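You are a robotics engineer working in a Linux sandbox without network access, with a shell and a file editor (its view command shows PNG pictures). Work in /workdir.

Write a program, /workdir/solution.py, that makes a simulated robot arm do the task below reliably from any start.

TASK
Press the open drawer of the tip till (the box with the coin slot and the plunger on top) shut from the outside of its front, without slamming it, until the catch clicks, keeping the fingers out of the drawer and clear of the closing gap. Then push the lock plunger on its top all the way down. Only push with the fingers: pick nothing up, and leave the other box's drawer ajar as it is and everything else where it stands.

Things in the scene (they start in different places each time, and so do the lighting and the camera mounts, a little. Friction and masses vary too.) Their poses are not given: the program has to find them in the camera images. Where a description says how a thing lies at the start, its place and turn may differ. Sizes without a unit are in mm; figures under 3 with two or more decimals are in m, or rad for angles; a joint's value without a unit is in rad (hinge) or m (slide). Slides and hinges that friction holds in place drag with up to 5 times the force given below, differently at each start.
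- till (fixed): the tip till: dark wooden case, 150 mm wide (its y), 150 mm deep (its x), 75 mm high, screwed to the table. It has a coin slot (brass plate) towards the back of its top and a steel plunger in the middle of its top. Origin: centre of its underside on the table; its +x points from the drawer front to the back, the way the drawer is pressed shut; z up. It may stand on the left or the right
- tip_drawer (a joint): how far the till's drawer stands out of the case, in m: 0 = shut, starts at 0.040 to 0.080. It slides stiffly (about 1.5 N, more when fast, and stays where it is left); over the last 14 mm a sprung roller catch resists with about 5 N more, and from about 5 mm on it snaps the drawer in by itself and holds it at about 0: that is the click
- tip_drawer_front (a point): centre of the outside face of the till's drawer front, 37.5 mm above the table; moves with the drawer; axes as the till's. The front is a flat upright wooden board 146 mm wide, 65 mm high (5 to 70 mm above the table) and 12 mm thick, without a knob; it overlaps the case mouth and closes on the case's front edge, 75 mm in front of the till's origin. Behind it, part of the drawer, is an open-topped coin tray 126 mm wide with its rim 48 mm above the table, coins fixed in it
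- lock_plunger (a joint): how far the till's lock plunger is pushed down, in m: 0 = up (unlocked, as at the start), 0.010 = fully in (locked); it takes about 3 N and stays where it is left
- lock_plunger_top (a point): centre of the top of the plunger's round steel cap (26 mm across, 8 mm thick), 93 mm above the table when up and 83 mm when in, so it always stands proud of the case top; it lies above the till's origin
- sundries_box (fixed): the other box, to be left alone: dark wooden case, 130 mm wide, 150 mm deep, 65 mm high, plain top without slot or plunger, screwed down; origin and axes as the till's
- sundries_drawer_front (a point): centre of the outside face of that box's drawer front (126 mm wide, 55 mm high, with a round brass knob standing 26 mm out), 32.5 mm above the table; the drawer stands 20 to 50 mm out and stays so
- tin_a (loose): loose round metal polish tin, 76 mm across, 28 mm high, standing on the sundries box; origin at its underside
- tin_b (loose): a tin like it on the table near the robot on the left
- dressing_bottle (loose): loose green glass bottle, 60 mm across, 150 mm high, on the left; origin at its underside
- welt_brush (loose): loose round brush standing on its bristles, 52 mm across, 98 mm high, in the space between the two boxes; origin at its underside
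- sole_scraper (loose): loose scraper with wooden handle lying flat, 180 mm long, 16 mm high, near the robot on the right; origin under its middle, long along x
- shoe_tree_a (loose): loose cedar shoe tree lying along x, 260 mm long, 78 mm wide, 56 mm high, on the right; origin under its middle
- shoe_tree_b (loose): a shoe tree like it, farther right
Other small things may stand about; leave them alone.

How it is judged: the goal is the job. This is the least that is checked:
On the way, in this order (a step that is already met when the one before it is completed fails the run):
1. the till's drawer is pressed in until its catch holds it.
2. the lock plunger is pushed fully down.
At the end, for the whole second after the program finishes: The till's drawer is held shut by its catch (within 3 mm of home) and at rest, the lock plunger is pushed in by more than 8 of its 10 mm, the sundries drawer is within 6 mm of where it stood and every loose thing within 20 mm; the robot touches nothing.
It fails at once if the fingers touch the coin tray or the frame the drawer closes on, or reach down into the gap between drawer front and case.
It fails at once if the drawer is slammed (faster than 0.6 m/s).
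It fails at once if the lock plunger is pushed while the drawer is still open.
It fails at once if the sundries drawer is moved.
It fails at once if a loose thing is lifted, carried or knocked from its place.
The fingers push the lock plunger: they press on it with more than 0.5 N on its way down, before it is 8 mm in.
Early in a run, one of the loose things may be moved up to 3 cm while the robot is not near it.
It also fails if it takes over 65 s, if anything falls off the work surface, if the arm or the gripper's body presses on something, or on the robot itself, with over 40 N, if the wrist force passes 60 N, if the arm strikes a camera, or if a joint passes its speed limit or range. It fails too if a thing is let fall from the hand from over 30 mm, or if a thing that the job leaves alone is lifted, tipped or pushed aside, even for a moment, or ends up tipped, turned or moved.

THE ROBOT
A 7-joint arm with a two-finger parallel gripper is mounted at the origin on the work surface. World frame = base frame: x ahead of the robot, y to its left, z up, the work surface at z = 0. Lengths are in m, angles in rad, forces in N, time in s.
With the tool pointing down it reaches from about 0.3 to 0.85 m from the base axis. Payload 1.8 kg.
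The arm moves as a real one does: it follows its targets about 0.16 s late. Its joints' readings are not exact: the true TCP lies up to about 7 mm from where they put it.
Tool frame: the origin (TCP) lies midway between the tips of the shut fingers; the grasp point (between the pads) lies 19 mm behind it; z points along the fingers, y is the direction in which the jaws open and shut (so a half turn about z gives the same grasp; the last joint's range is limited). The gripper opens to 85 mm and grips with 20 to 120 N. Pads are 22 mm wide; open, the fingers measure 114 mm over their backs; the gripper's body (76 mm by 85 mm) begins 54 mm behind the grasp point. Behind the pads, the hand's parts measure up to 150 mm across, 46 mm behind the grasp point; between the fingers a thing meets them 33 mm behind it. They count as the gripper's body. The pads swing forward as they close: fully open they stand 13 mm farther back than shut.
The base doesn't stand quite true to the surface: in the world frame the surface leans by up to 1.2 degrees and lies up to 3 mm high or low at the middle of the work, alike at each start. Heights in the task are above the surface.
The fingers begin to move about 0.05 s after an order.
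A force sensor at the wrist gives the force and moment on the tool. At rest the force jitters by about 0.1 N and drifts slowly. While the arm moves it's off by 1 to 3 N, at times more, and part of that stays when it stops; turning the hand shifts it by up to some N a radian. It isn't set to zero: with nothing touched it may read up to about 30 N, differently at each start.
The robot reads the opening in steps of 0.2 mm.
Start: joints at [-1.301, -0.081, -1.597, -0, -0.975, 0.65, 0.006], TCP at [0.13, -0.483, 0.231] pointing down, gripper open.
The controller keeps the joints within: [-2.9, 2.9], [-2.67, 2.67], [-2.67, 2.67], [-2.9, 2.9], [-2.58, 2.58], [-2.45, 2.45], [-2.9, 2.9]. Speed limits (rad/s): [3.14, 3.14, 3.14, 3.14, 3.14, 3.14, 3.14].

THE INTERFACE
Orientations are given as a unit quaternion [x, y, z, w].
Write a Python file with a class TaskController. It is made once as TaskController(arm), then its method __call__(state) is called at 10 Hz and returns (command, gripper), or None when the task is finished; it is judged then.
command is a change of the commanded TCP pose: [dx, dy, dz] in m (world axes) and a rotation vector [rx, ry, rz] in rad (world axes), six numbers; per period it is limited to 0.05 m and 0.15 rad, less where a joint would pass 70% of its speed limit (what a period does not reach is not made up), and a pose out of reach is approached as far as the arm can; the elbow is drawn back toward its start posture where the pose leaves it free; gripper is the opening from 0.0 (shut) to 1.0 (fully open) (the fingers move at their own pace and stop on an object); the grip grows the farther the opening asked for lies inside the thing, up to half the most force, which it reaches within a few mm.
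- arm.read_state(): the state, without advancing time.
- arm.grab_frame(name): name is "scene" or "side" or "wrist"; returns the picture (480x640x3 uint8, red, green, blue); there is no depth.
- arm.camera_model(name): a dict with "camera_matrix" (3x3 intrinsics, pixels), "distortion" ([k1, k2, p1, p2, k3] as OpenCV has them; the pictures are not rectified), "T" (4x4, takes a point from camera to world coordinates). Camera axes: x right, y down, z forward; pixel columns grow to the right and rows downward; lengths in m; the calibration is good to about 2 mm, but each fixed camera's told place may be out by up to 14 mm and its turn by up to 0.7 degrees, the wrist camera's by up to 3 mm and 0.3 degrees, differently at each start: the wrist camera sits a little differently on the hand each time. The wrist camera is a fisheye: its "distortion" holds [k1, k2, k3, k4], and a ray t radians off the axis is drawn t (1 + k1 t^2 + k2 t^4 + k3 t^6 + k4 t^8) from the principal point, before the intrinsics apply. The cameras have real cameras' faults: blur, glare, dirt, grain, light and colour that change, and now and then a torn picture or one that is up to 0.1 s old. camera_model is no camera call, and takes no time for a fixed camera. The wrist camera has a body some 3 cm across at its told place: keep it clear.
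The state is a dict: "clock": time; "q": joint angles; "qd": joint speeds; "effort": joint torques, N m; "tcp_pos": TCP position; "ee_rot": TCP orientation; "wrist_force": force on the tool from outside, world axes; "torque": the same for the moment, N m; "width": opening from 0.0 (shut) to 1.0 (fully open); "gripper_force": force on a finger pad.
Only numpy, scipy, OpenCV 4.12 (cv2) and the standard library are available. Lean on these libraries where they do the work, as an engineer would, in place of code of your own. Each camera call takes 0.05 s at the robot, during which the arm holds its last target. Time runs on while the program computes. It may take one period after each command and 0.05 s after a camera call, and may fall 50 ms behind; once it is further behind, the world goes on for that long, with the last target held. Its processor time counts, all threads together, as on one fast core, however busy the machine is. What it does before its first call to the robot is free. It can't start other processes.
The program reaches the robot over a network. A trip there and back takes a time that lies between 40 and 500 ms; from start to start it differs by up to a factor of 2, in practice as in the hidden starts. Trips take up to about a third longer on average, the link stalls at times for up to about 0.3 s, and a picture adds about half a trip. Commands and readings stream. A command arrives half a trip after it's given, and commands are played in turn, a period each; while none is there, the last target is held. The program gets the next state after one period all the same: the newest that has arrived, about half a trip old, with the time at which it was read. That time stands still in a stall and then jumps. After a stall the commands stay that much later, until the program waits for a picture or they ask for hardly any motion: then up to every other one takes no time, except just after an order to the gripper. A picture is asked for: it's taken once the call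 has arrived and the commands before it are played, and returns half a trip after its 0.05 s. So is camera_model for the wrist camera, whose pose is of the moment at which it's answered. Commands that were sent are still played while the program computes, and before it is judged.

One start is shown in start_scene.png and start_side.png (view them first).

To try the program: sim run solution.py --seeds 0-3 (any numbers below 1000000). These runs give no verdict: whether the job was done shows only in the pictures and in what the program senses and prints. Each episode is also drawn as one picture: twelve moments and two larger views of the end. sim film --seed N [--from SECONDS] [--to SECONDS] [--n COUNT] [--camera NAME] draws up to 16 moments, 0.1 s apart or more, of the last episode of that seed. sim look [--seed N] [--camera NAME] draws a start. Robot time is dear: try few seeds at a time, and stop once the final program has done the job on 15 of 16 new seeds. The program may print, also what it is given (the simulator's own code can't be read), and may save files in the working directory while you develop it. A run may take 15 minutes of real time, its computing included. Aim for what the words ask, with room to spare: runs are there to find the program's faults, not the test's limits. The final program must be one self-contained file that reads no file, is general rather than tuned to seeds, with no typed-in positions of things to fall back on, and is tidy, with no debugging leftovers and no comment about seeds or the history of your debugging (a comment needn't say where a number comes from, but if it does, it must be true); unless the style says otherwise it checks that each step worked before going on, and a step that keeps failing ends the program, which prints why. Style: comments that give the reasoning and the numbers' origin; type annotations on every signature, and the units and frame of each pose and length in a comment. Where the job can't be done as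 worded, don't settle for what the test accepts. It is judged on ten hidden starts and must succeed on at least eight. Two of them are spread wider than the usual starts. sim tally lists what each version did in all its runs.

View /workdir/start_scene.png

View /workdir/start_side.png

```bash
cd /workdir; ls -la; sim --help; sim run --help; sim look --help; sim film --help; nproc; python3 -c "import cv2,scipy,numpy;print(cv2.__version__,scipy.__version__,numpy.__version__)"
```

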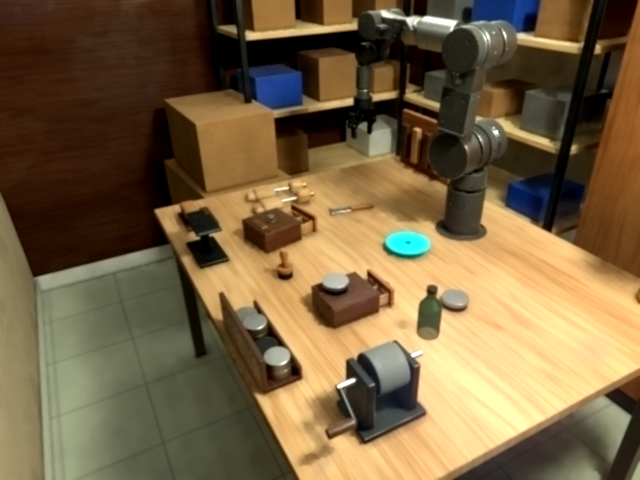

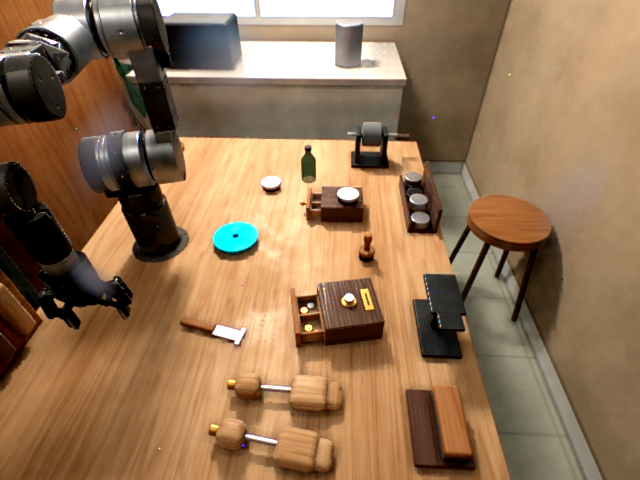

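```text
total 804
drwxr-xr-x  3 agent agent   4096 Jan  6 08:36 .
drwxr-xr-x 23 root  root    4096 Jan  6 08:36 ..
drwxr-xr-x  2 agent agent   4096 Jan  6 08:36 pics
-rw-r--r--  1 agent agent 397856 Jan  1  1970 start_scene.png
-rw-r--r--  1 agent agent 409525 Jan  1  1970 start_side.png
usage: sim [-h] {run,look,film,tally} ...

positional arguments:
  {run,look,film,tally}

options:
  -h, --help            show this help message and exit
usage: sim run [-h] [--seeds SEEDS] [--film] program

positional arguments:
  program

options:
  -h, --help     show this help message and exit
  --seeds SEEDS
  --film
usage: sim look [-h] [--seed SEED] [--camera CAMERA]

options:
  -h, --help       show this help message and exit
  --seed SEED
  --camera CAMERA
usage: sim film [-h] [--seed SEED] [--from START] [--to STOP] [--n N]
                [--camera CAMERA]

options:
  -h, --help       show this help message and exit
  --seed SEED
  --from START
  --to STOP
  --n N
  --camera CAMERA
4
4.12.0 1.16.1 2.3.5
```

```bash
cd /workdir; for s in 1 2 3 4 5 6; do sim look --seed $s --camera side; done; sim look --seed 1 --camera wrist; sim look --seed 1; ls pics; sim tally
```

```text
picture: /workdir/pics/look_1.png
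picture: /workdir/pics/look_2.png
picture: /workdir/pics/look_3.png
picture: /workdir/pics/look_4.png
picture: /workdir/pics/look_5.png
picture: /workdir/pics/look_6.png
picture: /workdir/pics/look_7.png
picture: /workdir/pics/look_8.png
look_1.png
look_2.png
look_3.png
look_4.png
look_5.png
look_6.png
look_7.png
look_8.png
no runs yet
```

```bash
cd /workdir; python3 -c "
import cv2,numpy as np
I=[cv2.imread(f'pics/look_{i}.png') for i in range(1,9)]
print([i.shape for i in I])
I=[cv2.resize(i,(640,480)) for i in I]
cv2.imwrite('m.png',np.vstack([np.hstack(I[0:3]),np.hstack(I[3:6]),np.hstack(I[6:8]+[I[7]*0])]))"
```

View /workdir/m.png

```text
[(480, 640, 3), (480, 640, 3), (480, 640, 3), (480, 640, 3), (480, 640, 3), (480, 640, 3), (480, 640, 3), (480, 640, 3)]
```

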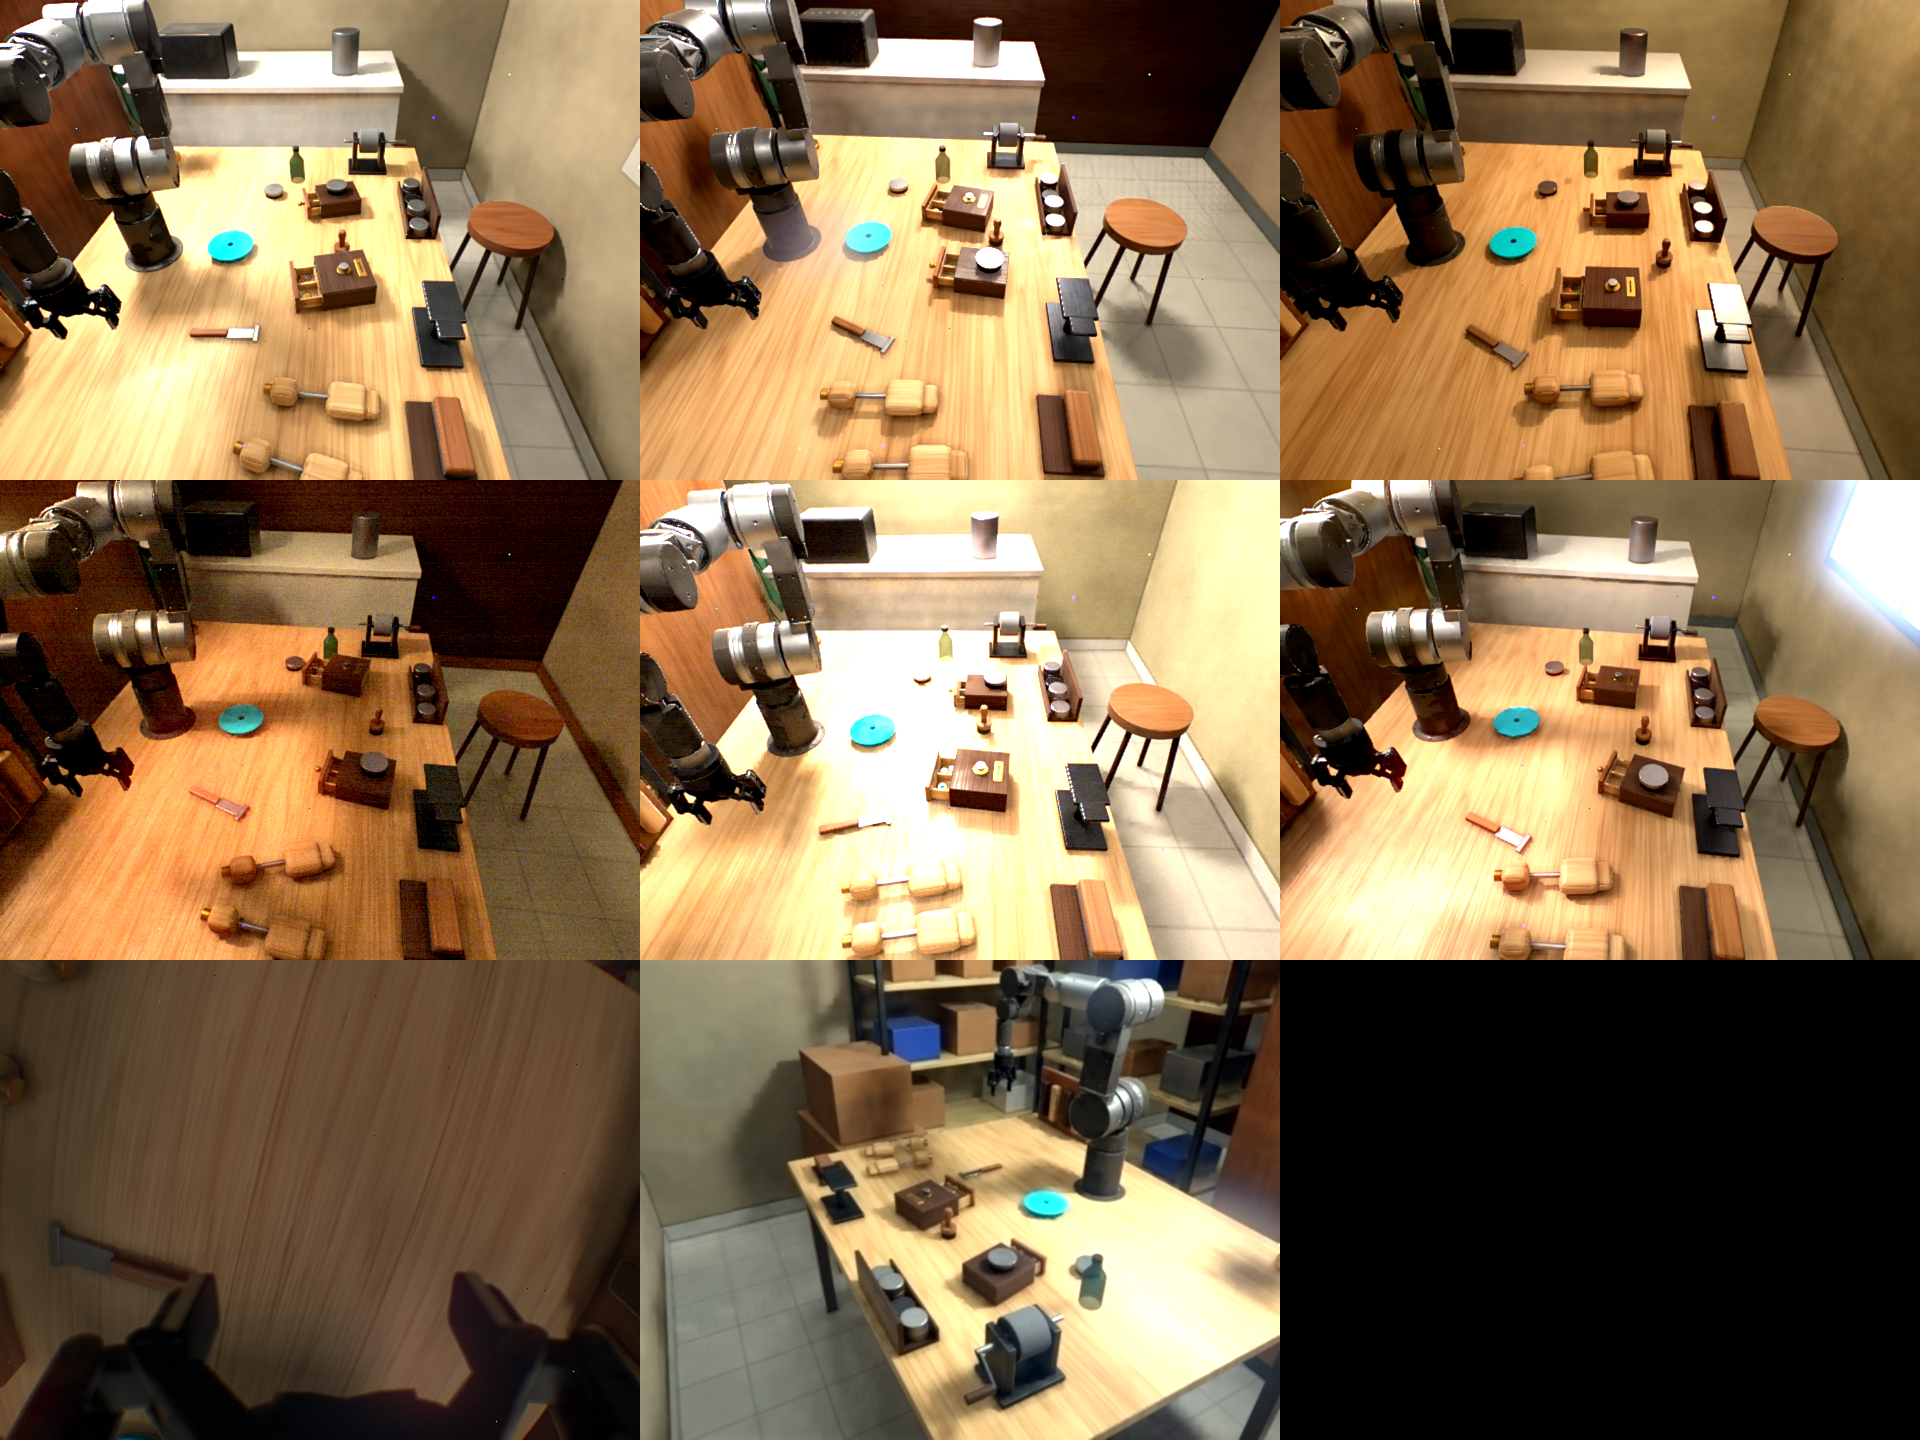

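```bash
cd /workdir; mkdir -p data; cat > probe.py <<'E'
import numpy as np, cv2, pickle, time, os
from scipy.spatial.transform import Rotation as R
np.set_printoptions(precision=4,suppress=True,linewidth=160)
class TaskController:
    def __init__(s,arm):
        s.arm=arm; s.g=s.run(); s.rec=[]; s.grip=0.0; s.log=[]
    def __call__(s,st):
        s.st=st; s.log.append(st)
        try: c=next(s.g)
        except StopIteration:
            pickle.dump((s.rec,s.log),open(f'/workdir/data/p_{time.time():.2f}_{os.getpid()}.pkl','wb')); return None
        return c,s.grip
    def snap(s,n):
        im=s.arm.grab_frame(n); m=s.arm.camera_model(n); st=s.arm.read_state()
        s.rec.append((n,im,m,st)); print(n,st['clock'],st['tcp_pos'],st['q']); return m,st
    def move(s,p,r,v=0.35):
        d=np.array(p)-s.p; w=(r*s.r.inv()).as_rotvec()
        n=int(max(np.linalg.norm(d)/v,np.linalg.norm(w)/0.8)*15)+2
        u=np.linspace(0,1,n+1); u=u*u*(3-2*u)
        for k in np.diff(u): yield np.r_[d*k,w*k]
        s.p=np.array(p); s.r=r
        for i in range(5): yield np.zeros(6)
    def run(s):
        s.p=np.array(s.st['tcp_pos']); s.r=R.from_quat(s.st['ee_rot']); print(s.st); print(s.r.as_matrix())
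        for n in ('scene','side','wrist'):
            m,st=s.snap(n); print(m)
        T=np.array(m['T']); print('mount',s.r.inv().apply(T[:3,3]-s.p)); print(s.r.inv().as_matrix()@T[:3,:3])
        o=T[:3,3]-s.p; yaw=np.arctan2(o[1],o[0]); print('yaw',yaw)
        x=s.r.as_matrix()[:,0]; sg=np.sign(x@o)
        D=R.from_matrix(np.array([[sg,0,0],[0,-sg,0],[0,0,-1.]]))
        yield from s.move([0.40,-0.2,0.30],D); s.snap('wrist')
        yield from s.move([0.42,0,0.30],D); s.snap('wrist')
        yield from s.move([0.42,0.2,0.22],D); s.snap('wrist')
        yield from s.move([0.36,0.2,0.22],R.from_rotvec([0,-0.45,0])*D); s.snap('wrist')
        yield from s.move([0.36,-0.2,0.22],R.from_rotvec([0,-0.45,0])*D); s.snap('wrist')
        yield from s.move([0.42,-0.2,0.22],D); s.snap('wrist')
E
time sim run probe.py --seeds 4; ls data pics
```

```text
seed 4: ran (16.5 s)
  peaks (forces smoothed over 0.04 s; joint_speed as a share of its limit): {'wrist_N': 1.07, 'joint_speed': 0.62}
  printed:
    {'clock': 0.0, 'q': array([-1.3009, -0.0758, -1.609 ,  0.0012, -0.9773,  0.6505,  0.0062]), 'qd': array([-0.0017,  0.0192, -0.0326,  0.005 , -0.0112,  0.0073, -0.0002]), 'effort': array([  0.2892, -33.3762,  36.9799,  -1.6243,   2.1977,   0.0293,  -0.0103]), 'tcp_pos': array([ 0.1292, -0.4764,  0.2222]), 'ee_rot': array([ 0.7939, -0.6079, -0.0074, -0.0064]), 'wrist_force': array([-15.7504,  -1.2473,  -4.8045]), 'torque': array([-0.0584,  0.424 ,  0.1478]), 'gripper_force': 0.0, 'width': 0.9992622950819672}
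    [[ 0.2607 -0.9654 -0.004 ]
     [-0.9652 -0.2607  0.019 ]
     [-0.0194 -0.0011 -0.9998]]
    scene 0.175 [ 0.1292 -0.4766  0.2225] [-1.3008 -0.076  -1.6088  0.0012 -0.9772  0.6504  0.0062]
    {'camera_matrix': array([[497.2   ,   0.    , 325.2333],
           [  0.    , 497.2   , 244.0333],
           [  0.    ,   0.    ,   1.    ]]), 'distortion': array([0.02, 0.  , 0.  , 0.  , 0.  ]), 'T': array([[-0.8755,  0.2383, -0.4203,  1.2011],
           [ 0.4831,  0.4442, -0.7545,  1.1892],
           [ 0.0069, -0.8637, -0.504 ,  0.8957],
           [ 0.    ,  0.    ,  0.    ,  1.    ]])}
    side 0.4417 [ 0.129  -0.476   0.2216] [-1.301  -0.0754 -1.6097  0.0013 -0.9775  0.6506  0.0062]
    {'camera_matrix': array([[380.1,   0. , 319.6],
           [  0. , 380.1, 242.3],
           [  0. ,   0. ,   1. ]]), 'distortion': array([0., 0., 0., 0., 0.]), 'T': array([[ 0.993 ,  0.066 , -0.0983,  0.636 ],
           [ 0.1176, -0.6446,  0.7555, -0.9291],
           [-0.0135, -0.7617, -0.6478,  0.8414],
           [ 0.    ,  0.    ,  0.    ,  1.    ]])}
    wrist 0.8583 [ 0.1291 -0.4763  0.222 ] [-1.3009 -0.0756 -1.6093  0.0013 -0.9774  0.6505  0.0062]
    {'camera_matrix': array([[419.3,   0. , 319.5],
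           [  0. , 419. , 239.5],
           [  0. ,   0. ,   1. ]]), 'distortion': array([-0.012,  0.   ,  0.   ,  0.   ]), 'T': array([[-0.9658, -0.2465, -0.0801,  0.1571],
           [-0.2592,  0.9178,  0.3008, -0.5481],
           [-0.0006,  0.3113, -0.9503,  0.364 ],
           [ 0.    ,  0.    ,  0.    ,  1.    ]])}
    mount [ 0.0737 -0.0084 -0.1432]
    [[-0.0016 -0.9562 -0.2927]
     [ 1.     -0.0017 -0.    ]
     [-0.0004 -0.2927  0.9562]]
    yaw -1.199246431151677
    wrist 4.5333 [ 0.4012 -0.2062  0.309 ] [-0.4757 -0.2426 -1.5788  0.008  -1.0742  0.7136 -0.4739]
    wrist 6.4417 [ 0.4213 -0.0063  0.3095] [-0.0067 -0.3284 -1.6426 -0.0008 -1.113   0.6942 -0.0066]
    wrist 8.4833 [0.4212 0.1935 0.229 ] [ 0.4465 -0.2019 -1.7059 -0.0096 -1.0174  0.6035  0.4463]
    wrist 10.4 [0.3614 0.1938 0.2292] [ 0.8954 -0.7903 -2.2015 -0.3651 -1.1309  0.3026  0.8919]
    wrist 13.2167 [ 0.3611 -0.2061  0.229 ] [-0.9092 -0.7584 -2.1572  0.3669 -1.1436  0.305  -0.8998]
    wrist 15.1333 [ 0.4212 -0.2062  0.2289] [-0.4559 -0.1817 -1.6861  0.0077 -1.0281  0.5915 -0.4554]
seed 4 drawn, picture: /workdir/pics/film_1_4.png
1 run
data:
p_1799224871.37_1366.pkl

pics:
film_1_4.png
look_1.png
look_2.png
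look_3.png
look_4.png
look_5.png
look_6.png
look_7.png
look_8.png

real	0m24.502s
user	0m0.028s
sys	0m0.008s
```

```bash
cd /workdir; python3 -c "
import pickle,glob,cv2,numpy as np
np.set_printoptions(precision=4,suppress=True,linewidth=160)
rec,log=pickle.load(open(glob.glob('data/p_*')[0],'rb'))
I=[r[1][...,::-1] for r in rec[3:]]
cv2.imwrite('m.png',np.vstack([np.hstack(I[0:3]),np.hstack(I[3:6])]))
for s in log[:75]: print(round(s['clock'],3),s['tcp_pos'],s['wrist_force'],round(s['width'],3))
"; python3 -c "import matplotlib"
```

View /workdir/m.png

View /workdir/pics/film_1_4.png

```text
0.0 [ 0.1292 -0.4764  0.2222] [-15.7504  -1.2473  -4.8045] 0.999
0.942 [ 0.1292 -0.4764  0.2222] [-15.2542  -0.7381  -5.0595] 0.999
1.058 [ 0.1291 -0.4763  0.222 ] [-15.3321  -0.8463  -5.1967] 0.984
1.15 [ 0.1292 -0.4763  0.2221] [-15.3551  -0.7456  -4.7819] 0.845
1.258 [ 0.1306 -0.476   0.2238] [-15.7388  -0.81    -5.7774] 0.663
1.35 [ 0.1342 -0.4758  0.2282] [-15.5716  -1.6324  -5.0851] 0.499
1.458 [ 0.1406 -0.4723  0.2341] [-15.0151  -1.0434  -5.5578] 0.299
1.558 [ 0.1484 -0.4668  0.2386] [-15.5152  -2.2485  -5.0069] 0.113
1.658 [ 0.1569 -0.4566  0.24  ] [-16.1284  -1.2285  -4.8969] 0.0
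1.758 [ 0.167  -0.4459  0.2425] [-14.9035  -2.0392  -5.7981] 0.0
1.858 [ 0.1785 -0.4341  0.2458] [-14.517   -0.7828  -4.6601] 0.0
1.958 [ 0.191  -0.4214  0.2496] [-15.8822  -1.4824  -4.3024] 0.0
2.05 [ 0.2033 -0.4089  0.2532] [-15.6664  -0.7075  -4.3931] 0.0
2.158 [ 0.2188 -0.3936  0.2579] [-16.3867  -1.1535  -4.5711] 0.0
2.258 [ 0.2338 -0.3791  0.2622] [-15.4437  -1.74    -5.4378] 0.0
2.358 [ 0.2493 -0.3641  0.2667] [-14.9472  -2.258   -5.2755] 0.0
2.458 [ 0.2648 -0.3483  0.2712] [-15.0377  -1.7714  -3.9303] 0.0
2.55 [ 0.2788 -0.3332  0.2744] [-15.7356  -1.7237  -5.0983] 0.0
2.658 [ 0.2942 -0.3149  0.2765] [-15.2106  -1.4006  -4.3345] 0.0
2.75 [ 0.3075 -0.3004  0.2796] [-15.722   -1.2087  -4.6166] 0.0
2.858 [ 0.3233 -0.2846  0.2845] [-15.1312  -1.8996  -5.9277] 0.0
2.958 [ 0.337  -0.2706  0.29  ] [-15.3874   0.4481  -4.9364] 0.0
3.058 [ 0.3496 -0.2574  0.2947] [-14.6773  -1.5465  -5.5383] 0.0
3.15 [ 0.3597 -0.2458  0.2974] [-15.0723  -0.9527  -4.298 ] 0.0
3.25 [ 0.3694 -0.2345  0.3002] [-14.6648  -0.5444  -5.4149] 0.0
3.358 [ 0.3791 -0.2241  0.3031] [-14.6812  -0.8109  -4.2758] 0.0
3.458 [ 0.388  -0.2173  0.3055] [-13.9893  -1.6485  -5.2955] 0.0
3.558 [ 0.3942 -0.2119  0.3071] [-14.6728  -1.0972  -4.6536] 0.0
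3.658 [ 0.3981 -0.2086  0.308 ] [-14.9542  -0.7043  -5.4986] 0.0
3.758 [ 0.3999 -0.207   0.3086] [-15.0493  -0.8283  -4.8544] 0.0
3.858 [ 0.4005 -0.2066  0.3088] [-15.159   -1.1341  -4.8614] 0.0
3.933 [ 0.4007 -0.2065  0.3089] [-15.0488  -1.2214  -4.9652] 0.0
4.633 [ 0.4012 -0.2062  0.3091] [-15.0936  -1.1658  -4.7994] 0.0
4.733 [ 0.4012 -0.2062  0.3091] [-15.1959  -1.3528  -4.8887] 0.0
4.833 [ 0.4022 -0.2042  0.309 ] [-15.0141  -1.6803  -4.433 ] 0.0
4.925 [ 0.4049 -0.1974  0.3099] [-15.0572  -1.9424  -4.8344] 0.0
5.033 [ 0.4068 -0.1797  0.311 ] [-15.4835  -0.9067  -5.3031] 0.0
5.133 [ 0.4092 -0.1582  0.3111] [-14.7382  -0.82    -4.9013] 0.0
5.225 [ 0.412  -0.1339  0.3114] [-14.2933  -1.2819  -6.0091] 0.0
5.325 [ 0.4146 -0.1078  0.3116] [-15.3974  -2.285   -4.6804] 0.0
5.433 [ 0.4177 -0.0774  0.3116] [-15.927   -1.3861  -5.8003] 0.0
5.533 [ 0.4201 -0.0509  0.3117] [-14.9645  -0.9526  -6.0498] 0.0
5.633 [ 0.4219 -0.0288  0.3116] [-14.5638  -0.3232  -4.7161] 0.0
5.733 [ 0.4226 -0.0136  0.3116] [-14.4722  -0.8128  -4.3887] 0.0
5.833 [ 0.423  -0.0073  0.3116] [-14.9906  -1.1023  -4.7618] 0.0
5.933 [ 0.4224 -0.0062  0.3111] [-15.2737  -1.2059  -4.9166] 0.0
6.033 [ 0.4218 -0.0062  0.3102] [-14.8829  -1.4156  -5.0703] 0.0
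6.55 [ 0.4213 -0.0063  0.3094] [-15.0164  -1.5242  -5.0098] 0.0
6.65 [ 0.4213 -0.0062  0.3094] [-15.0419  -1.4842  -4.724 ] 0.0
6.742 [ 0.4213 -0.0049  0.3089] [-15.2232  -1.3859  -4.711 ] 0.0
6.85 [0.421  0.002  0.3059] [-15.0845  -1.3078  -4.8168] 0.0
6.942 [0.4201 0.0131 0.3011] [-14.3837  -1.098   -3.9307] 0.0
7.025 [0.419  0.0264 0.2958] [-15.2935  -1.8976  -4.4567] 0.0
7.125 [0.4197 0.0472 0.2879] [-14.6961  -2.4778  -5.7288] 0.0
7.242 [0.4196 0.076  0.2762] [-15.4799  -1.6726  -4.9912] 0.0
7.35 [0.4196 0.1044 0.2647] [-14.433   -1.8221  -4.7858] 0.0
7.442 [0.4195 0.1279 0.255 ] [-15.8599  -0.8053  -5.3903] 0.0
7.55 [0.4191 0.1531 0.2446] [-14.8241  -1.0315  -4.2864] 0.0
7.65 [0.4183 0.1718 0.2362] [-15.0981   0.4184  -4.5965] 0.0
7.733 [0.4174 0.1826 0.2305] [-15.2434  -0.8137  -5.1944] 0.0
7.85 [0.4178 0.1898 0.2269] [-14.7935  -0.8129  -5.0728] 0.0
7.942 [0.4183 0.1914 0.2265] [-15.2255  -0.7488  -5.2207] 0.0
8.05 [0.4199 0.1925 0.228 ] [-14.722   -1.2326  -4.8631] 0.0
8.583 [0.4212 0.1936 0.229 ] [-15.1199  -1.1318  -4.9668] 0.0
8.683 [0.4212 0.1937 0.229 ] [-15.1039  -1.3241  -4.8464] 0.0
8.783 [0.4225 0.1947 0.2293] [-14.4748  -0.6683  -4.8933] 0.0
8.883 [0.4216 0.1951 0.2302] [-14.7223  -1.0144  -4.5443] 0.0
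8.983 [0.4179 0.1956 0.2306] [-14.03    -0.9185  -5.2794] 0.0
9.075 [0.4117 0.1957 0.2313] [-14.918   -1.4231  -4.2027] 0.0
9.175 [0.4034 0.1957 0.2321] [-15.4828  -1.0239  -4.1165] 0.0
9.283 [0.3934 0.1959 0.2329] [-14.2124  -1.5065  -5.3093] 0.0
9.375 [0.3849 0.196  0.2333] [-15.0533  -0.9922  -4.3872] 0.0
9.475 [0.3764 0.1961 0.2334] [-14.5886  -0.8931  -4.1934] 0.0
9.583 [0.369  0.1965 0.2333] [-15.1612  -1.5565  -4.179 ] 0.0
9.675 [0.3648 0.197  0.2332] [-15.2325  -1.403   -4.4774] 0.0
Traceback (most recent call last):
  File "<string>", line 1, in <module>
    import matplotlib
ModuleNotFoundError: No module named 'matplotlib'
```

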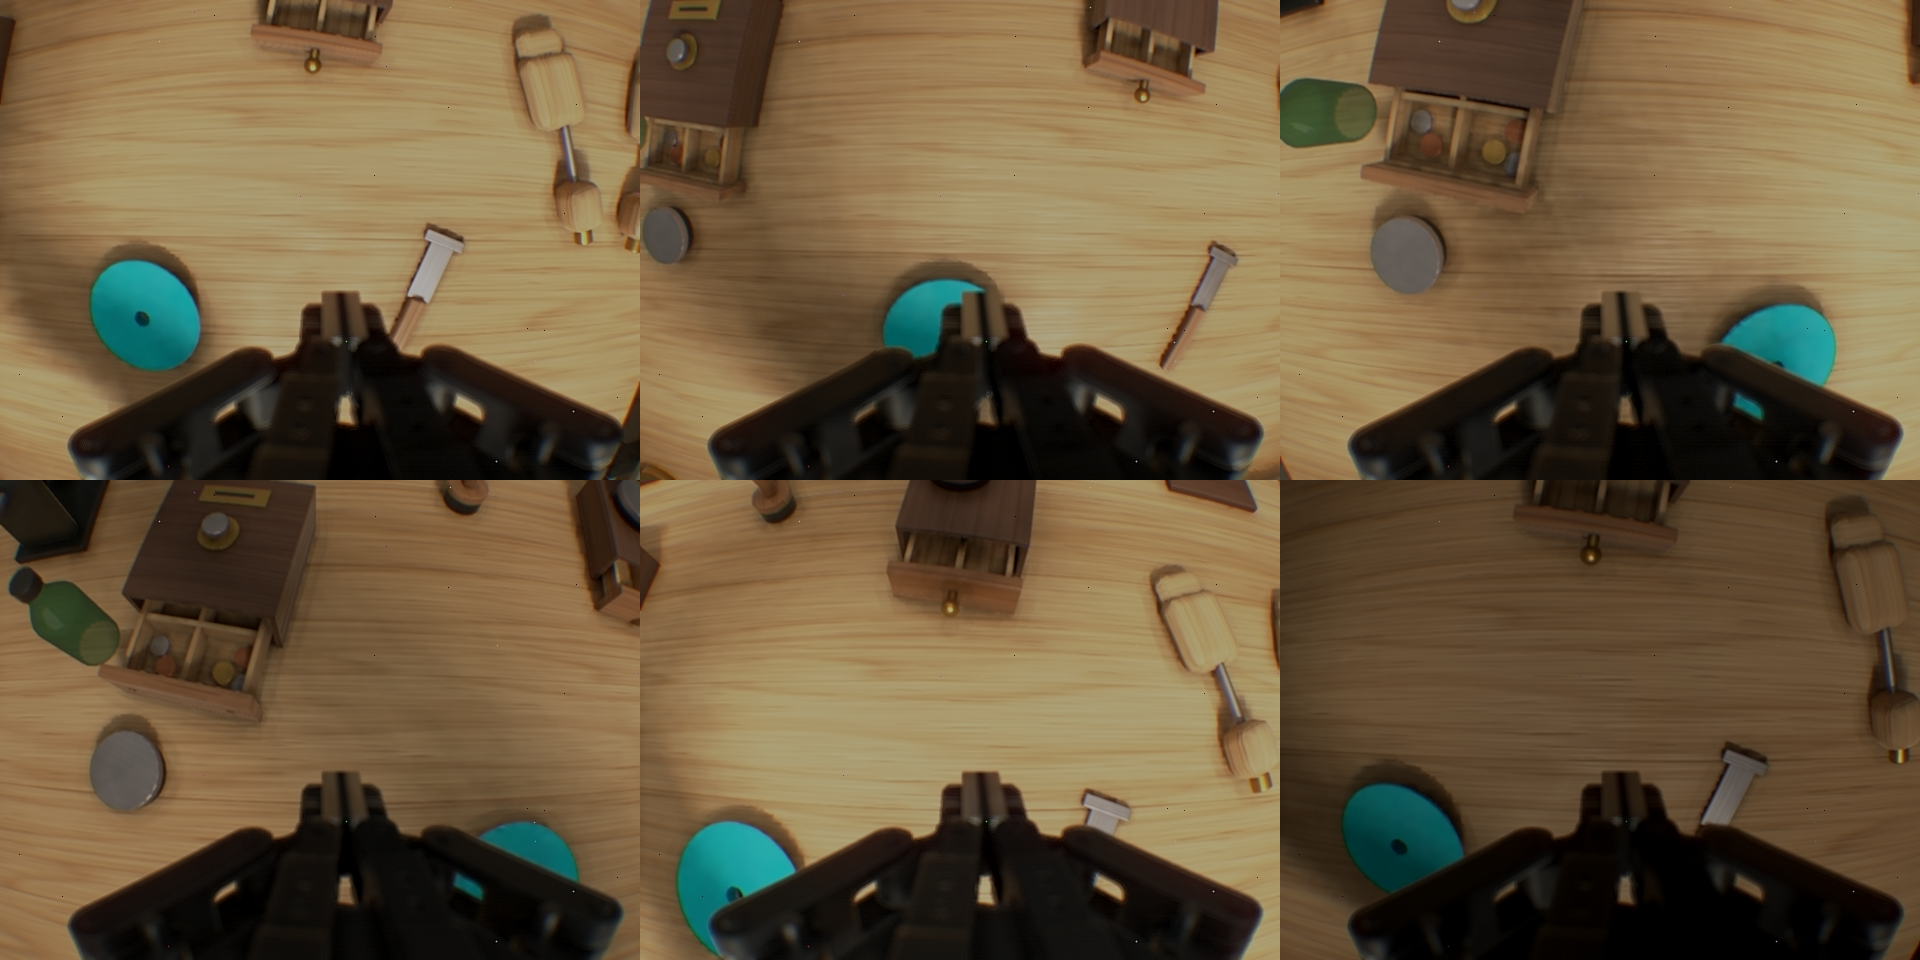

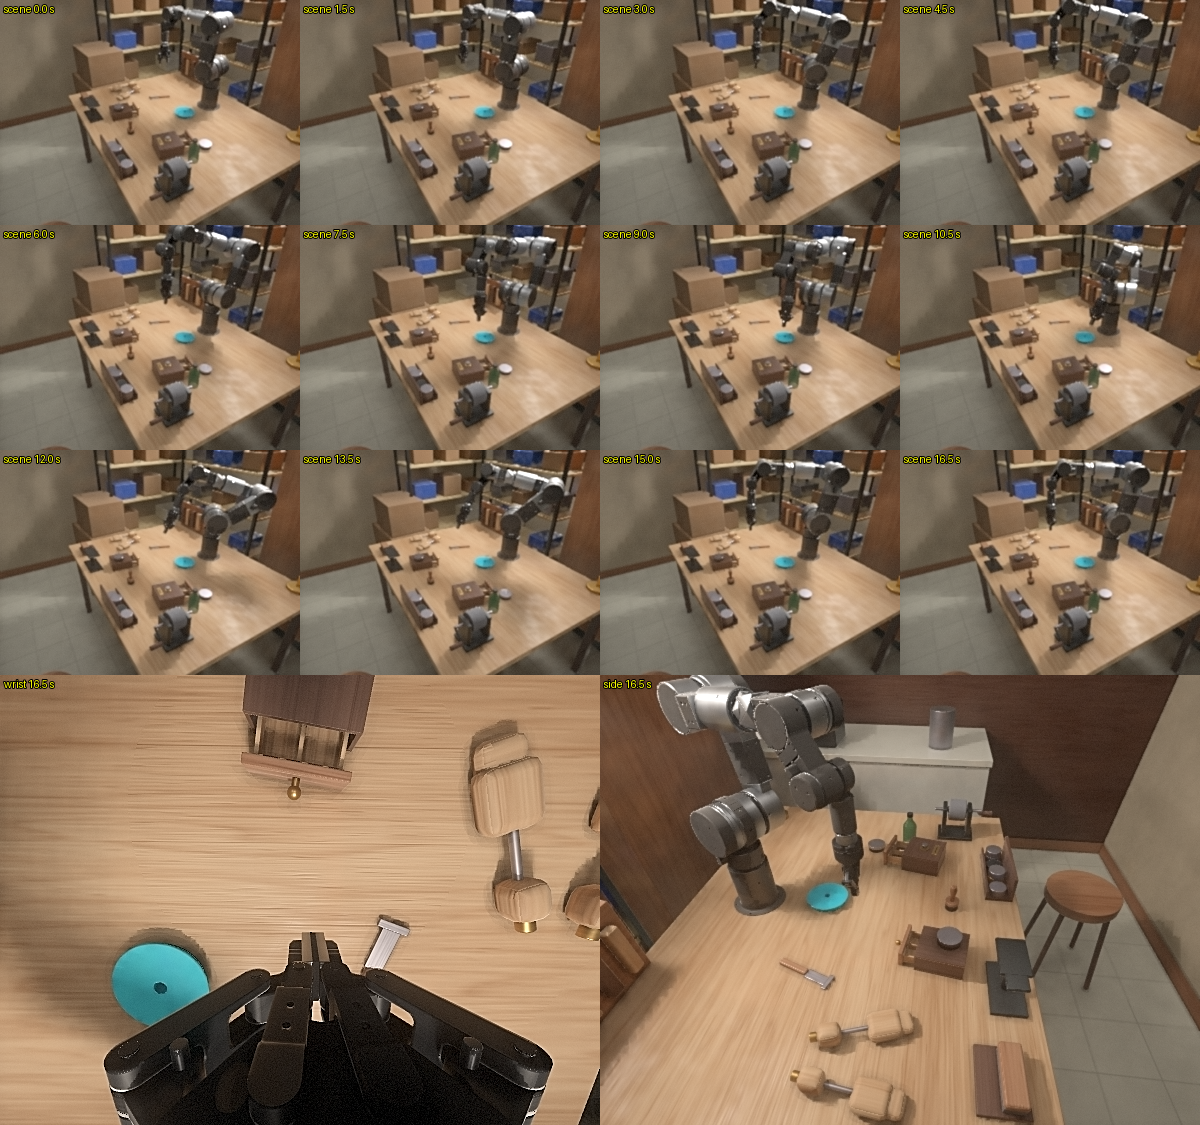

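```bash
cd /workdir; cat > u.py <<'E'
import pickle,glob,cv2,numpy as np
np.set_printoptions(precision=4,suppress=True,linewidth=160)
def proj(m,P,fish=True):
    T=np.array(m['T']); c=(P-T[:3,3])@T[:3,:3]
    K=np.array(m['camera_matrix']); D=np.array(m['distortion'])
    if fish: return cv2.fisheye.projectPoints(c.reshape(-1,1,3),np.zeros(3),np.zeros(3),K,D)[0].reshape(P.shape[:-1]+(2,))
    return cv2.projectPoints(c.reshape(-1,1,3),np.zeros(3),np.zeros(3),K,D)[0].reshape(P.shape[:-1]+(2,))
def rect(im,m,z,cx,cy,h,res,fish=True):
    a=np.arange(h,-h,-res); X,Y=np.meshgrid(cx+a,cy+a,indexing='ij')
    uv=proj(m,np.stack([X,Y,X*0+z],-1),fish).astype(np.float32)
    return cv2.remap(im,uv[...,0],uv[...,1],cv2.INTER_CUBIC)
E
python3 -c "
from u import *
rec,log=pickle.load(open(glob.glob('data/p_*')[0],'rb'))
I=[rect(rec[i][1],rec[i][2],0.075,0.54,0.3,0.15,0.0005,rec[i][0]=='wrist')[...,::-1] for i in (4,5,6)]
I=[np.clip(i*1.6,0,255).astype(np.uint8) for i in I]
J=cv2.resize(rec[6][1][:280,:420,::-1],(900,600),interpolation=cv2.INTER_CUBIC)
J2=cv2.resize(rec[5][1][:280,:420,::-1],(900,600),interpolation=cv2.INTER_CUBIC)
cv2.imwrite('m.png',np.vstack([np.hstack(I)[:600,:1800],np.hstack([np.clip(J*1.6,0,255),J2*1.])]))
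from scipy.spatial.transform import Rotation as R
for n,im,m,st in rec[2:]:
  r=R.from_quat(st['ee_rot']);T=m['T'];print(r.inv().apply(T[:3,3]-st['tcp_pos']), proj(m,st['tcp_pos']+r.apply([[0,0,0],[0.011,0,0]])).ravel())
"
```

View /workdir/m.png

```text
[ 0.0738 -0.0085 -0.1435] [341.6882 314.2294 342.2455 288.091 ]
[ 0.0738 -0.0084 -0.1435] [341.5759 314.2321 342.1297 288.0934]
[ 0.0738 -0.0084 -0.1435] [341.5998 314.2557 342.1537 288.1147]
[ 0.0738 -0.0084 -0.1435] [341.6311 314.2032 342.187  288.0614]
[ 0.0738 -0.0084 -0.1435] [341.6158 314.2574 342.1697 288.1201]
[ 0.0738 -0.0084 -0.1435] [341.6182 314.2269 342.1728 288.0838]
[ 0.0738 -0.0084 -0.1435] [341.6572 314.2305 342.2131 288.0886]
[ WARN:0@1.319] global loadsave.cpp:1063 imwrite_ Unsupported depth image for selected encoder is fallbacked to CV_8U.
```

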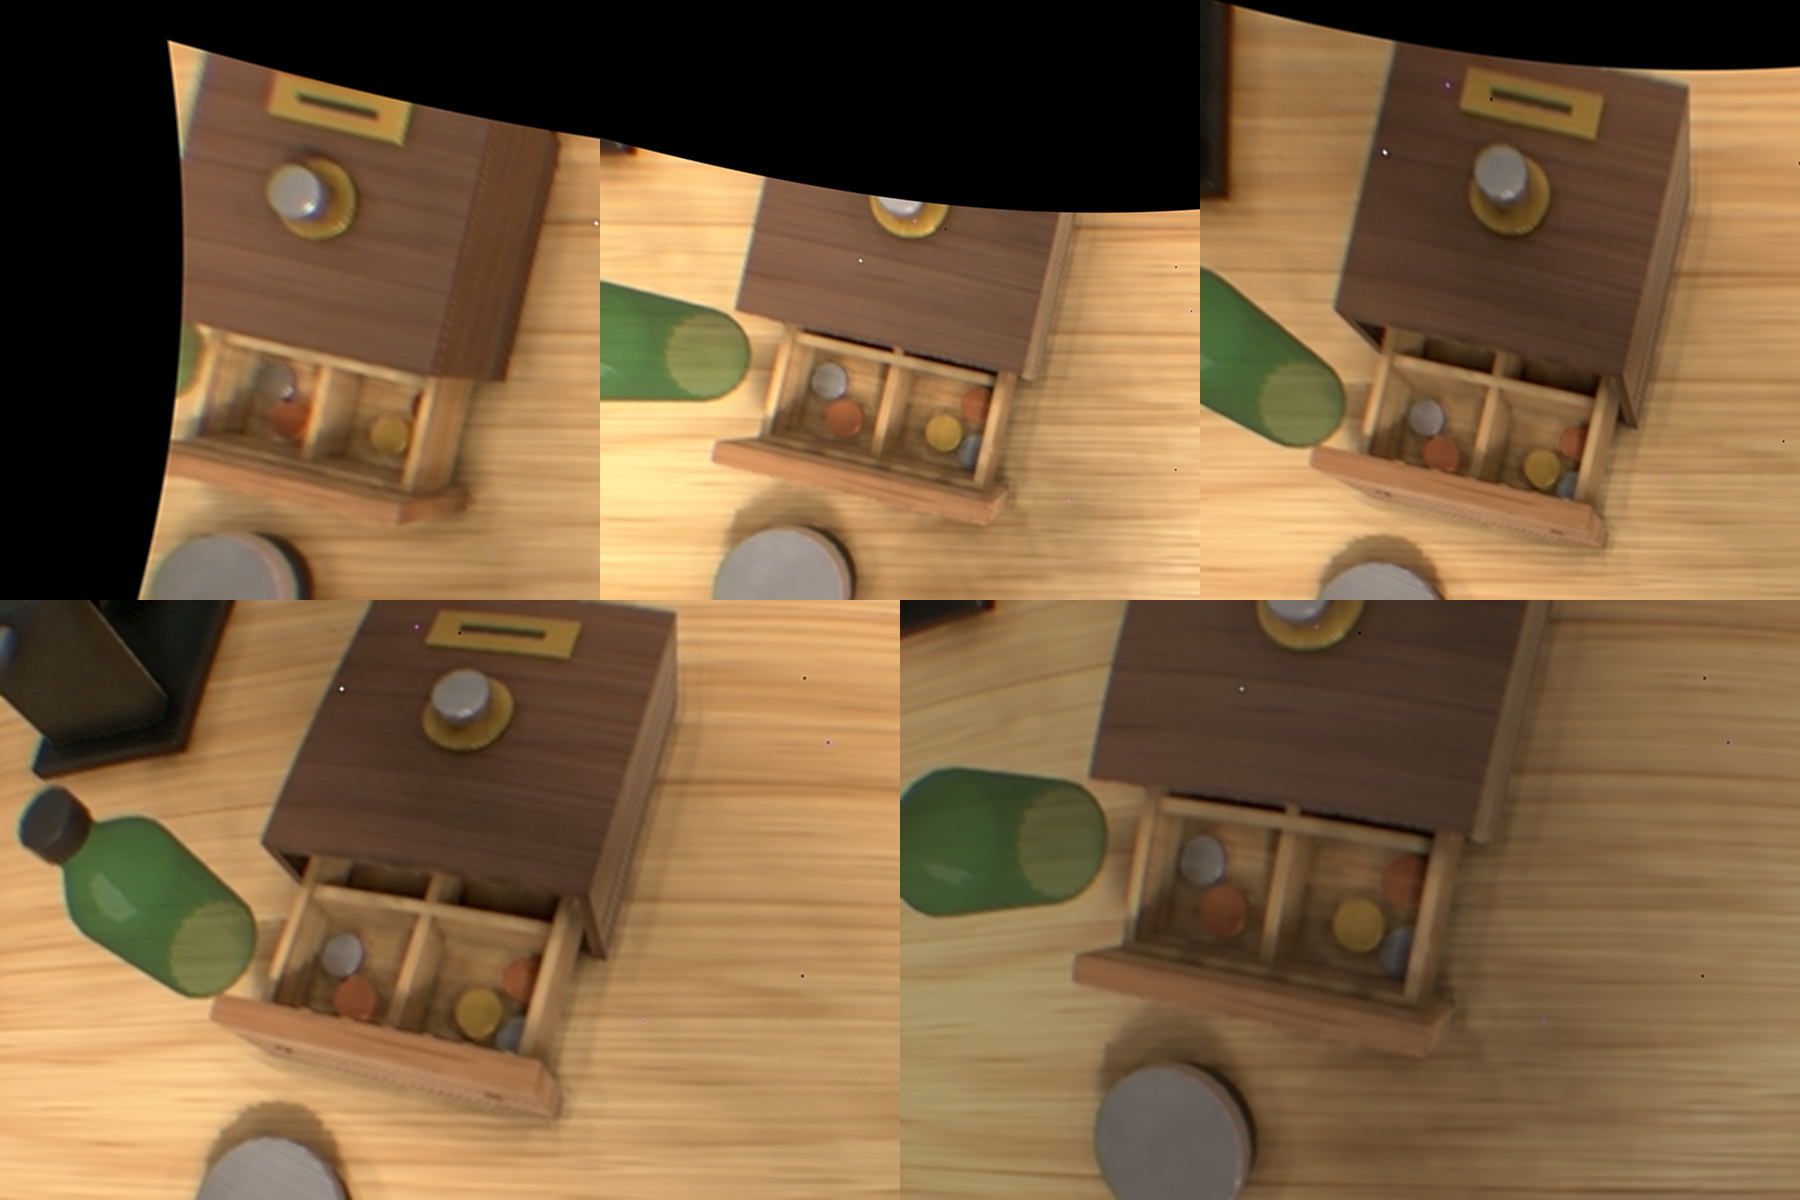

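```bash
cd /workdir; cat > vis.py <<'E'
from __future__ import annotations

from dataclasses import dataclass
from typing import Any, Generator

import cv2
import numpy as np
from scipy.optimize import least_squares
from scipy.spatial.transform import Rotation

Array = np.ndarray

# Till geometry from the task text (m, till frame).
CASE_HALF = 0.075
CASE_TOP = 0.075
BOARD_HALF_WIDTH = 0.073
BOARD_THICKNESS = 0.012
BOARD_TOP = 0.070
SHUT_FACE_X = -CASE_HALF - BOARD_THICKNESS
CAP_RADIUS = 0.013
CAP_UP = 0.093
CAP_DOWN = 0.083
# Brass fittings on the top, measured in rectified wrist pictures (m, till frame).
PLATE_X = 0.048
PLATE_HALF = (0.011, 0.035)
COLLAR_RADIUS = 0.020


@dataclass
class Till:
    origin: Array
    yaw: float

    @property
    def rotation(self) -> Rotation:
        return Rotation.from_rotvec([0.0, 0.0, self.yaw])

    def to_world(self, points: Any) -> Array:
        return np.asarray(points, float) @ self.rotation.as_matrix().T + self.origin

    def to_local(self, points: Any) -> Array:
        return (np.asarray(points, float) - self.origin) @ self.rotation.as_matrix()


class View:
    def __init__(self, picture: Array, model: dict[str, Any]) -> None:
        self.picture = cv2.medianBlur(picture, 3).astype(np.float32)
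        self.matrix = np.asarray(model["camera_matrix"], float)
        self.distortion = np.asarray(model["distortion"], float)
        self.pose = np.asarray(model["T"], float)

    def project(self, points: Array) -> Array:
        local = (points.reshape(-1, 1, 3) - self.pose[:3, 3]) @ self.pose[:3, :3]
        pixels, _ = cv2.fisheye.projectPoints(local, np.zeros(3), np.zeros(3), self.matrix, self.distortion)
        return pixels.reshape(points.shape[:-1] + (2,))

    def sample(self, points: Array) -> Array:
        pixels = self.project(points).astype(np.float32)
        return cv2.remap(self.picture, pixels, None, cv2.INTER_LINEAR, borderMode=cv2.BORDER_REPLICATE)


def plane_grid(xs: Array, ys: Array, z: float) -> Array:
    x, y = np.meshgrid(xs, ys, indexing="ij")
    return np.dstack([x, y, np.full_like(x, z)])


def top_templates(yaw: float, cell: float) -> tuple[Array, Array]:
    half = round(0.093 / cell)
    ticks = np.arange(-half, half + 1) * cell
    x, y, _ = np.moveaxis(Till(np.zeros(3), yaw).to_local(plane_grid(ticks, ticks, 0.0)), -1, 0)
    plate = (abs(x - PLATE_X) < PLATE_HALF[0]) & (abs(y) < PLATE_HALF[1])
    fittings = plate | (np.hypot(x, y) < COLLAR_RADIUS)
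    outside = np.maximum(abs(x), abs(y)) > CASE_HALF
    inner = round(0.062 / cell)
    crop = slice(half - inner, half + inner + 1)
    blur = lambda m: cv2.GaussianBlur(m.astype(np.float32), (0, 0), 1.0)
    return blur(fittings | outside), blur(fittings)[crop, crop]


def find_till(view: View) -> list[tuple[float, Till]]:
    cell = 0.003
    xs, ys = np.arange(0.28, 0.92, cell), np.arange(-0.55, 0.55, cell)
    green = np.log(view.sample(plane_grid(xs, ys, CASE_TOP))[..., 1] + 8.0)
    green = cv2.GaussianBlur(green, (0, 0), 0.8)
    yaws = np.radians(np.arange(-48, 49, 6))
    scores = []
    for yaw in yaws:
        total = 0
        for t in top_templates(yaw, cell):
            pad = len(t) // 2
            padded = cv2.copyMakeBorder(green, pad, pad, pad, pad, cv2.BORDER_REPLICATE)
            total = total + cv2.matchTemplate(padded, t, cv2.TM_CCOEFF_NORMED) / 2
        scores.append(total)
    scores = np.array(scores)
    out = []
    for _ in range(3):
        k, i, j = np.unravel_index(scores.argmax(), scores.shape)
        out.append((float(scores[k, i, j]), Till(np.array([xs[i], ys[j], 0.0]), float(yaws[k]))))
        scores[:, max(i - 20, 0):i + 20, max(j - 20, 0):j + 20] = -1
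    return out


def rectangle_edges(centre_x: float, half_x: float, half_y: float, z: float) -> tuple[Array, Array]:
    points, normals = [], []
    for sign in (-1, 1):
        for y in np.arange(-half_y + 0.005, half_y - 0.004, 0.005):
            points.append([centre_x + sign * half_x, y, z]); normals.append([sign, 0, 0])
        for x in np.arange(-half_x + 0.005, half_x - 0.004, 0.005):
            points.append([centre_x + x, sign * half_y, z]); normals.append([0, sign, 0])
    return np.array(points), np.array(normals, float)


def top_edges():
    a, an = rectangle_edges(0.0, CASE_HALF, CASE_HALF, CASE_TOP)
    b, bn = rectangle_edges(PLATE_X, *PLATE_HALF, CASE_TOP + 0.001)
    t = np.linspace(0, 2 * np.pi, 24, endpoint=False)
    cn = np.c_[np.cos(t), np.sin(t), 0 * t]
    c = cn * COLLAR_RADIUS + [0, 0, CASE_TOP + 0.002]
    return np.vstack([a, b, c]), np.vstack([an, -bn, -cn])


def edge_offsets(view, till, points, normals, reach):
    step = 0.0005
    shifts = np.arange(-reach - 0.002, reach + 0.0021, step)
    tangents = np.cross(normals, [0, 0, 1.0])
    lines = points[:, None] + normals[:, None] * shifts[:, None]
    profile = sum(view.sample(till.to_world(lines + tangents[:, None] * s)) for s in (-0.0015, 0, 0.0015)) / 3
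    light = cv2.GaussianBlur(profile[..., :2].mean(-1), (7, 1), 1.2)
    slope = np.gradient(light, axis=1)
    best = 4 + slope[:, 4:-4].argmax(1)
    rows = np.arange(len(points))
    l, c, r = (slope[rows, best + k] for k in (-1, 0, 1))
    found = (c >= l) & (c >= r) & (c > 0.015 * light[rows, best])
    return shifts[best] + step * 0.5 * (l - r) / np.minimum(l - 2 * c + r, -1e-6), found


def fit_till(view, till):
    points, normals = top_edges()
    for reach in (0.010, 0.005, 0.0025):
        offs, found = edge_offsets(view, till, points, normals, reach)
        seen = view.project(till.to_world(points + normals * offs[:, None]))[found]
        p, n = points[found], normals[found]
        t = view.project(till.to_world(p + 0.001 * np.cross(n, [0, 0, 1.0]))) - view.project(till.to_world(p))
        across = t[:, ::-1] * [1, -1] / np.linalg.norm(t, axis=1, keepdims=True)
        def res(v):
            return np.r_[((view.project(Till(v[:3], v[3]).to_world(p)) - seen) * across).sum(1), v[2] / 0.01]
        f = least_squares(res, np.r_[till.origin, till.yaw], loss="cauchy", f_scale=reach * 250, x_scale=[1, 1, 1, 10], max_nfev=25)
        till = Till(f.x[:3], float(f.x[3]))
    return till, float((abs(f.fun[:-1]) < 1.2).sum() / len(points))
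E
cat > t1.py <<'E'
from u import *
from vis import *
import time
rec,log=pickle.load(open(glob.glob('data/p_*')[0],'rb'))
O=[]
for i in (4,5,6):
    v=View(rec[i][1],rec[i][2]); t=time.time(); c=find_till(v); print(c,time.time()-t)
    t=time.time(); T,q=fit_till(v,c[0][1] if i!=5 else T); print(T,q,time.time()-t)
    a=np.arange(0.1,-0.2,-0.0004); b=np.arange(0.1,-0.1,-0.0004)
    im=np.clip(v.sample(T.to_world(plane_grid(a,b,0.075)))*1.6,0,255).astype(np.uint8)[...,::-1].copy()
    for p in top_edges()[0]: cv2.circle(im,(round((0.1-p[1])/0.0004),round((0.1-p[0])/0.0004)),1,(0,255,0),-1)
    O.append(im)
cv2.imwrite('m.png',np.hstack(O))
E
python3 t1.py
```

View /workdir/m.png

```text
[(0.47897031903266907, Till(origin=array([0.589, 0.29 , 0.   ]), yaw=-0.20943951023931956)), (0.41861969232559204, Till(origin=array([0.586, 0.383, 0.   ]), yaw=0.10471975511965978)), (0.3972358703613281, Till(origin=array([ 0.613, -0.415,  0.   ]), yaw=0.3141592653589793))] 0.1543433666229248
Till(origin=array([ 0.5911,  0.2941, -0.0048]), yaw=-0.2294693891442458) 0.45348837209302323 0.03536343574523926
[(0.5648430585861206, Till(origin=array([0.595, 0.296, 0.   ]), yaw=0.0)), (0.43240880966186523, Till(origin=array([0.67 , 0.299, 0.   ]), yaw=0.10471975511965978)), (0.40323495864868164, Till(origin=array([0.73 , 0.305, 0.   ]), yaw=0.10471975511965978))] 0.09733986854553223
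Till(origin=array([ 0.5889,  0.2968, -0.0046]), yaw=-0.22186116468942058) 0.38372093023255816 0.04168343544006348
[(0.6963483691215515, Till(origin=array([0.592, 0.293, 0.   ]), yaw=-0.20943951023931956)), (0.42026835680007935, Till(origin=array([ 0.691, -0.196,  0.   ]), yaw=-0.8377580409572782)), (0.3898608088493347, Till(origin=array([ 0.841, -0.265,  0.   ]), yaw=-0.7330382858376184))] 0.09502434730529785
Till(origin=array([ 0.5935,  0.2952, -0.0029]), yaw=-0.22808569839787962) 0.6802325581395349 0.035804033279418945
```

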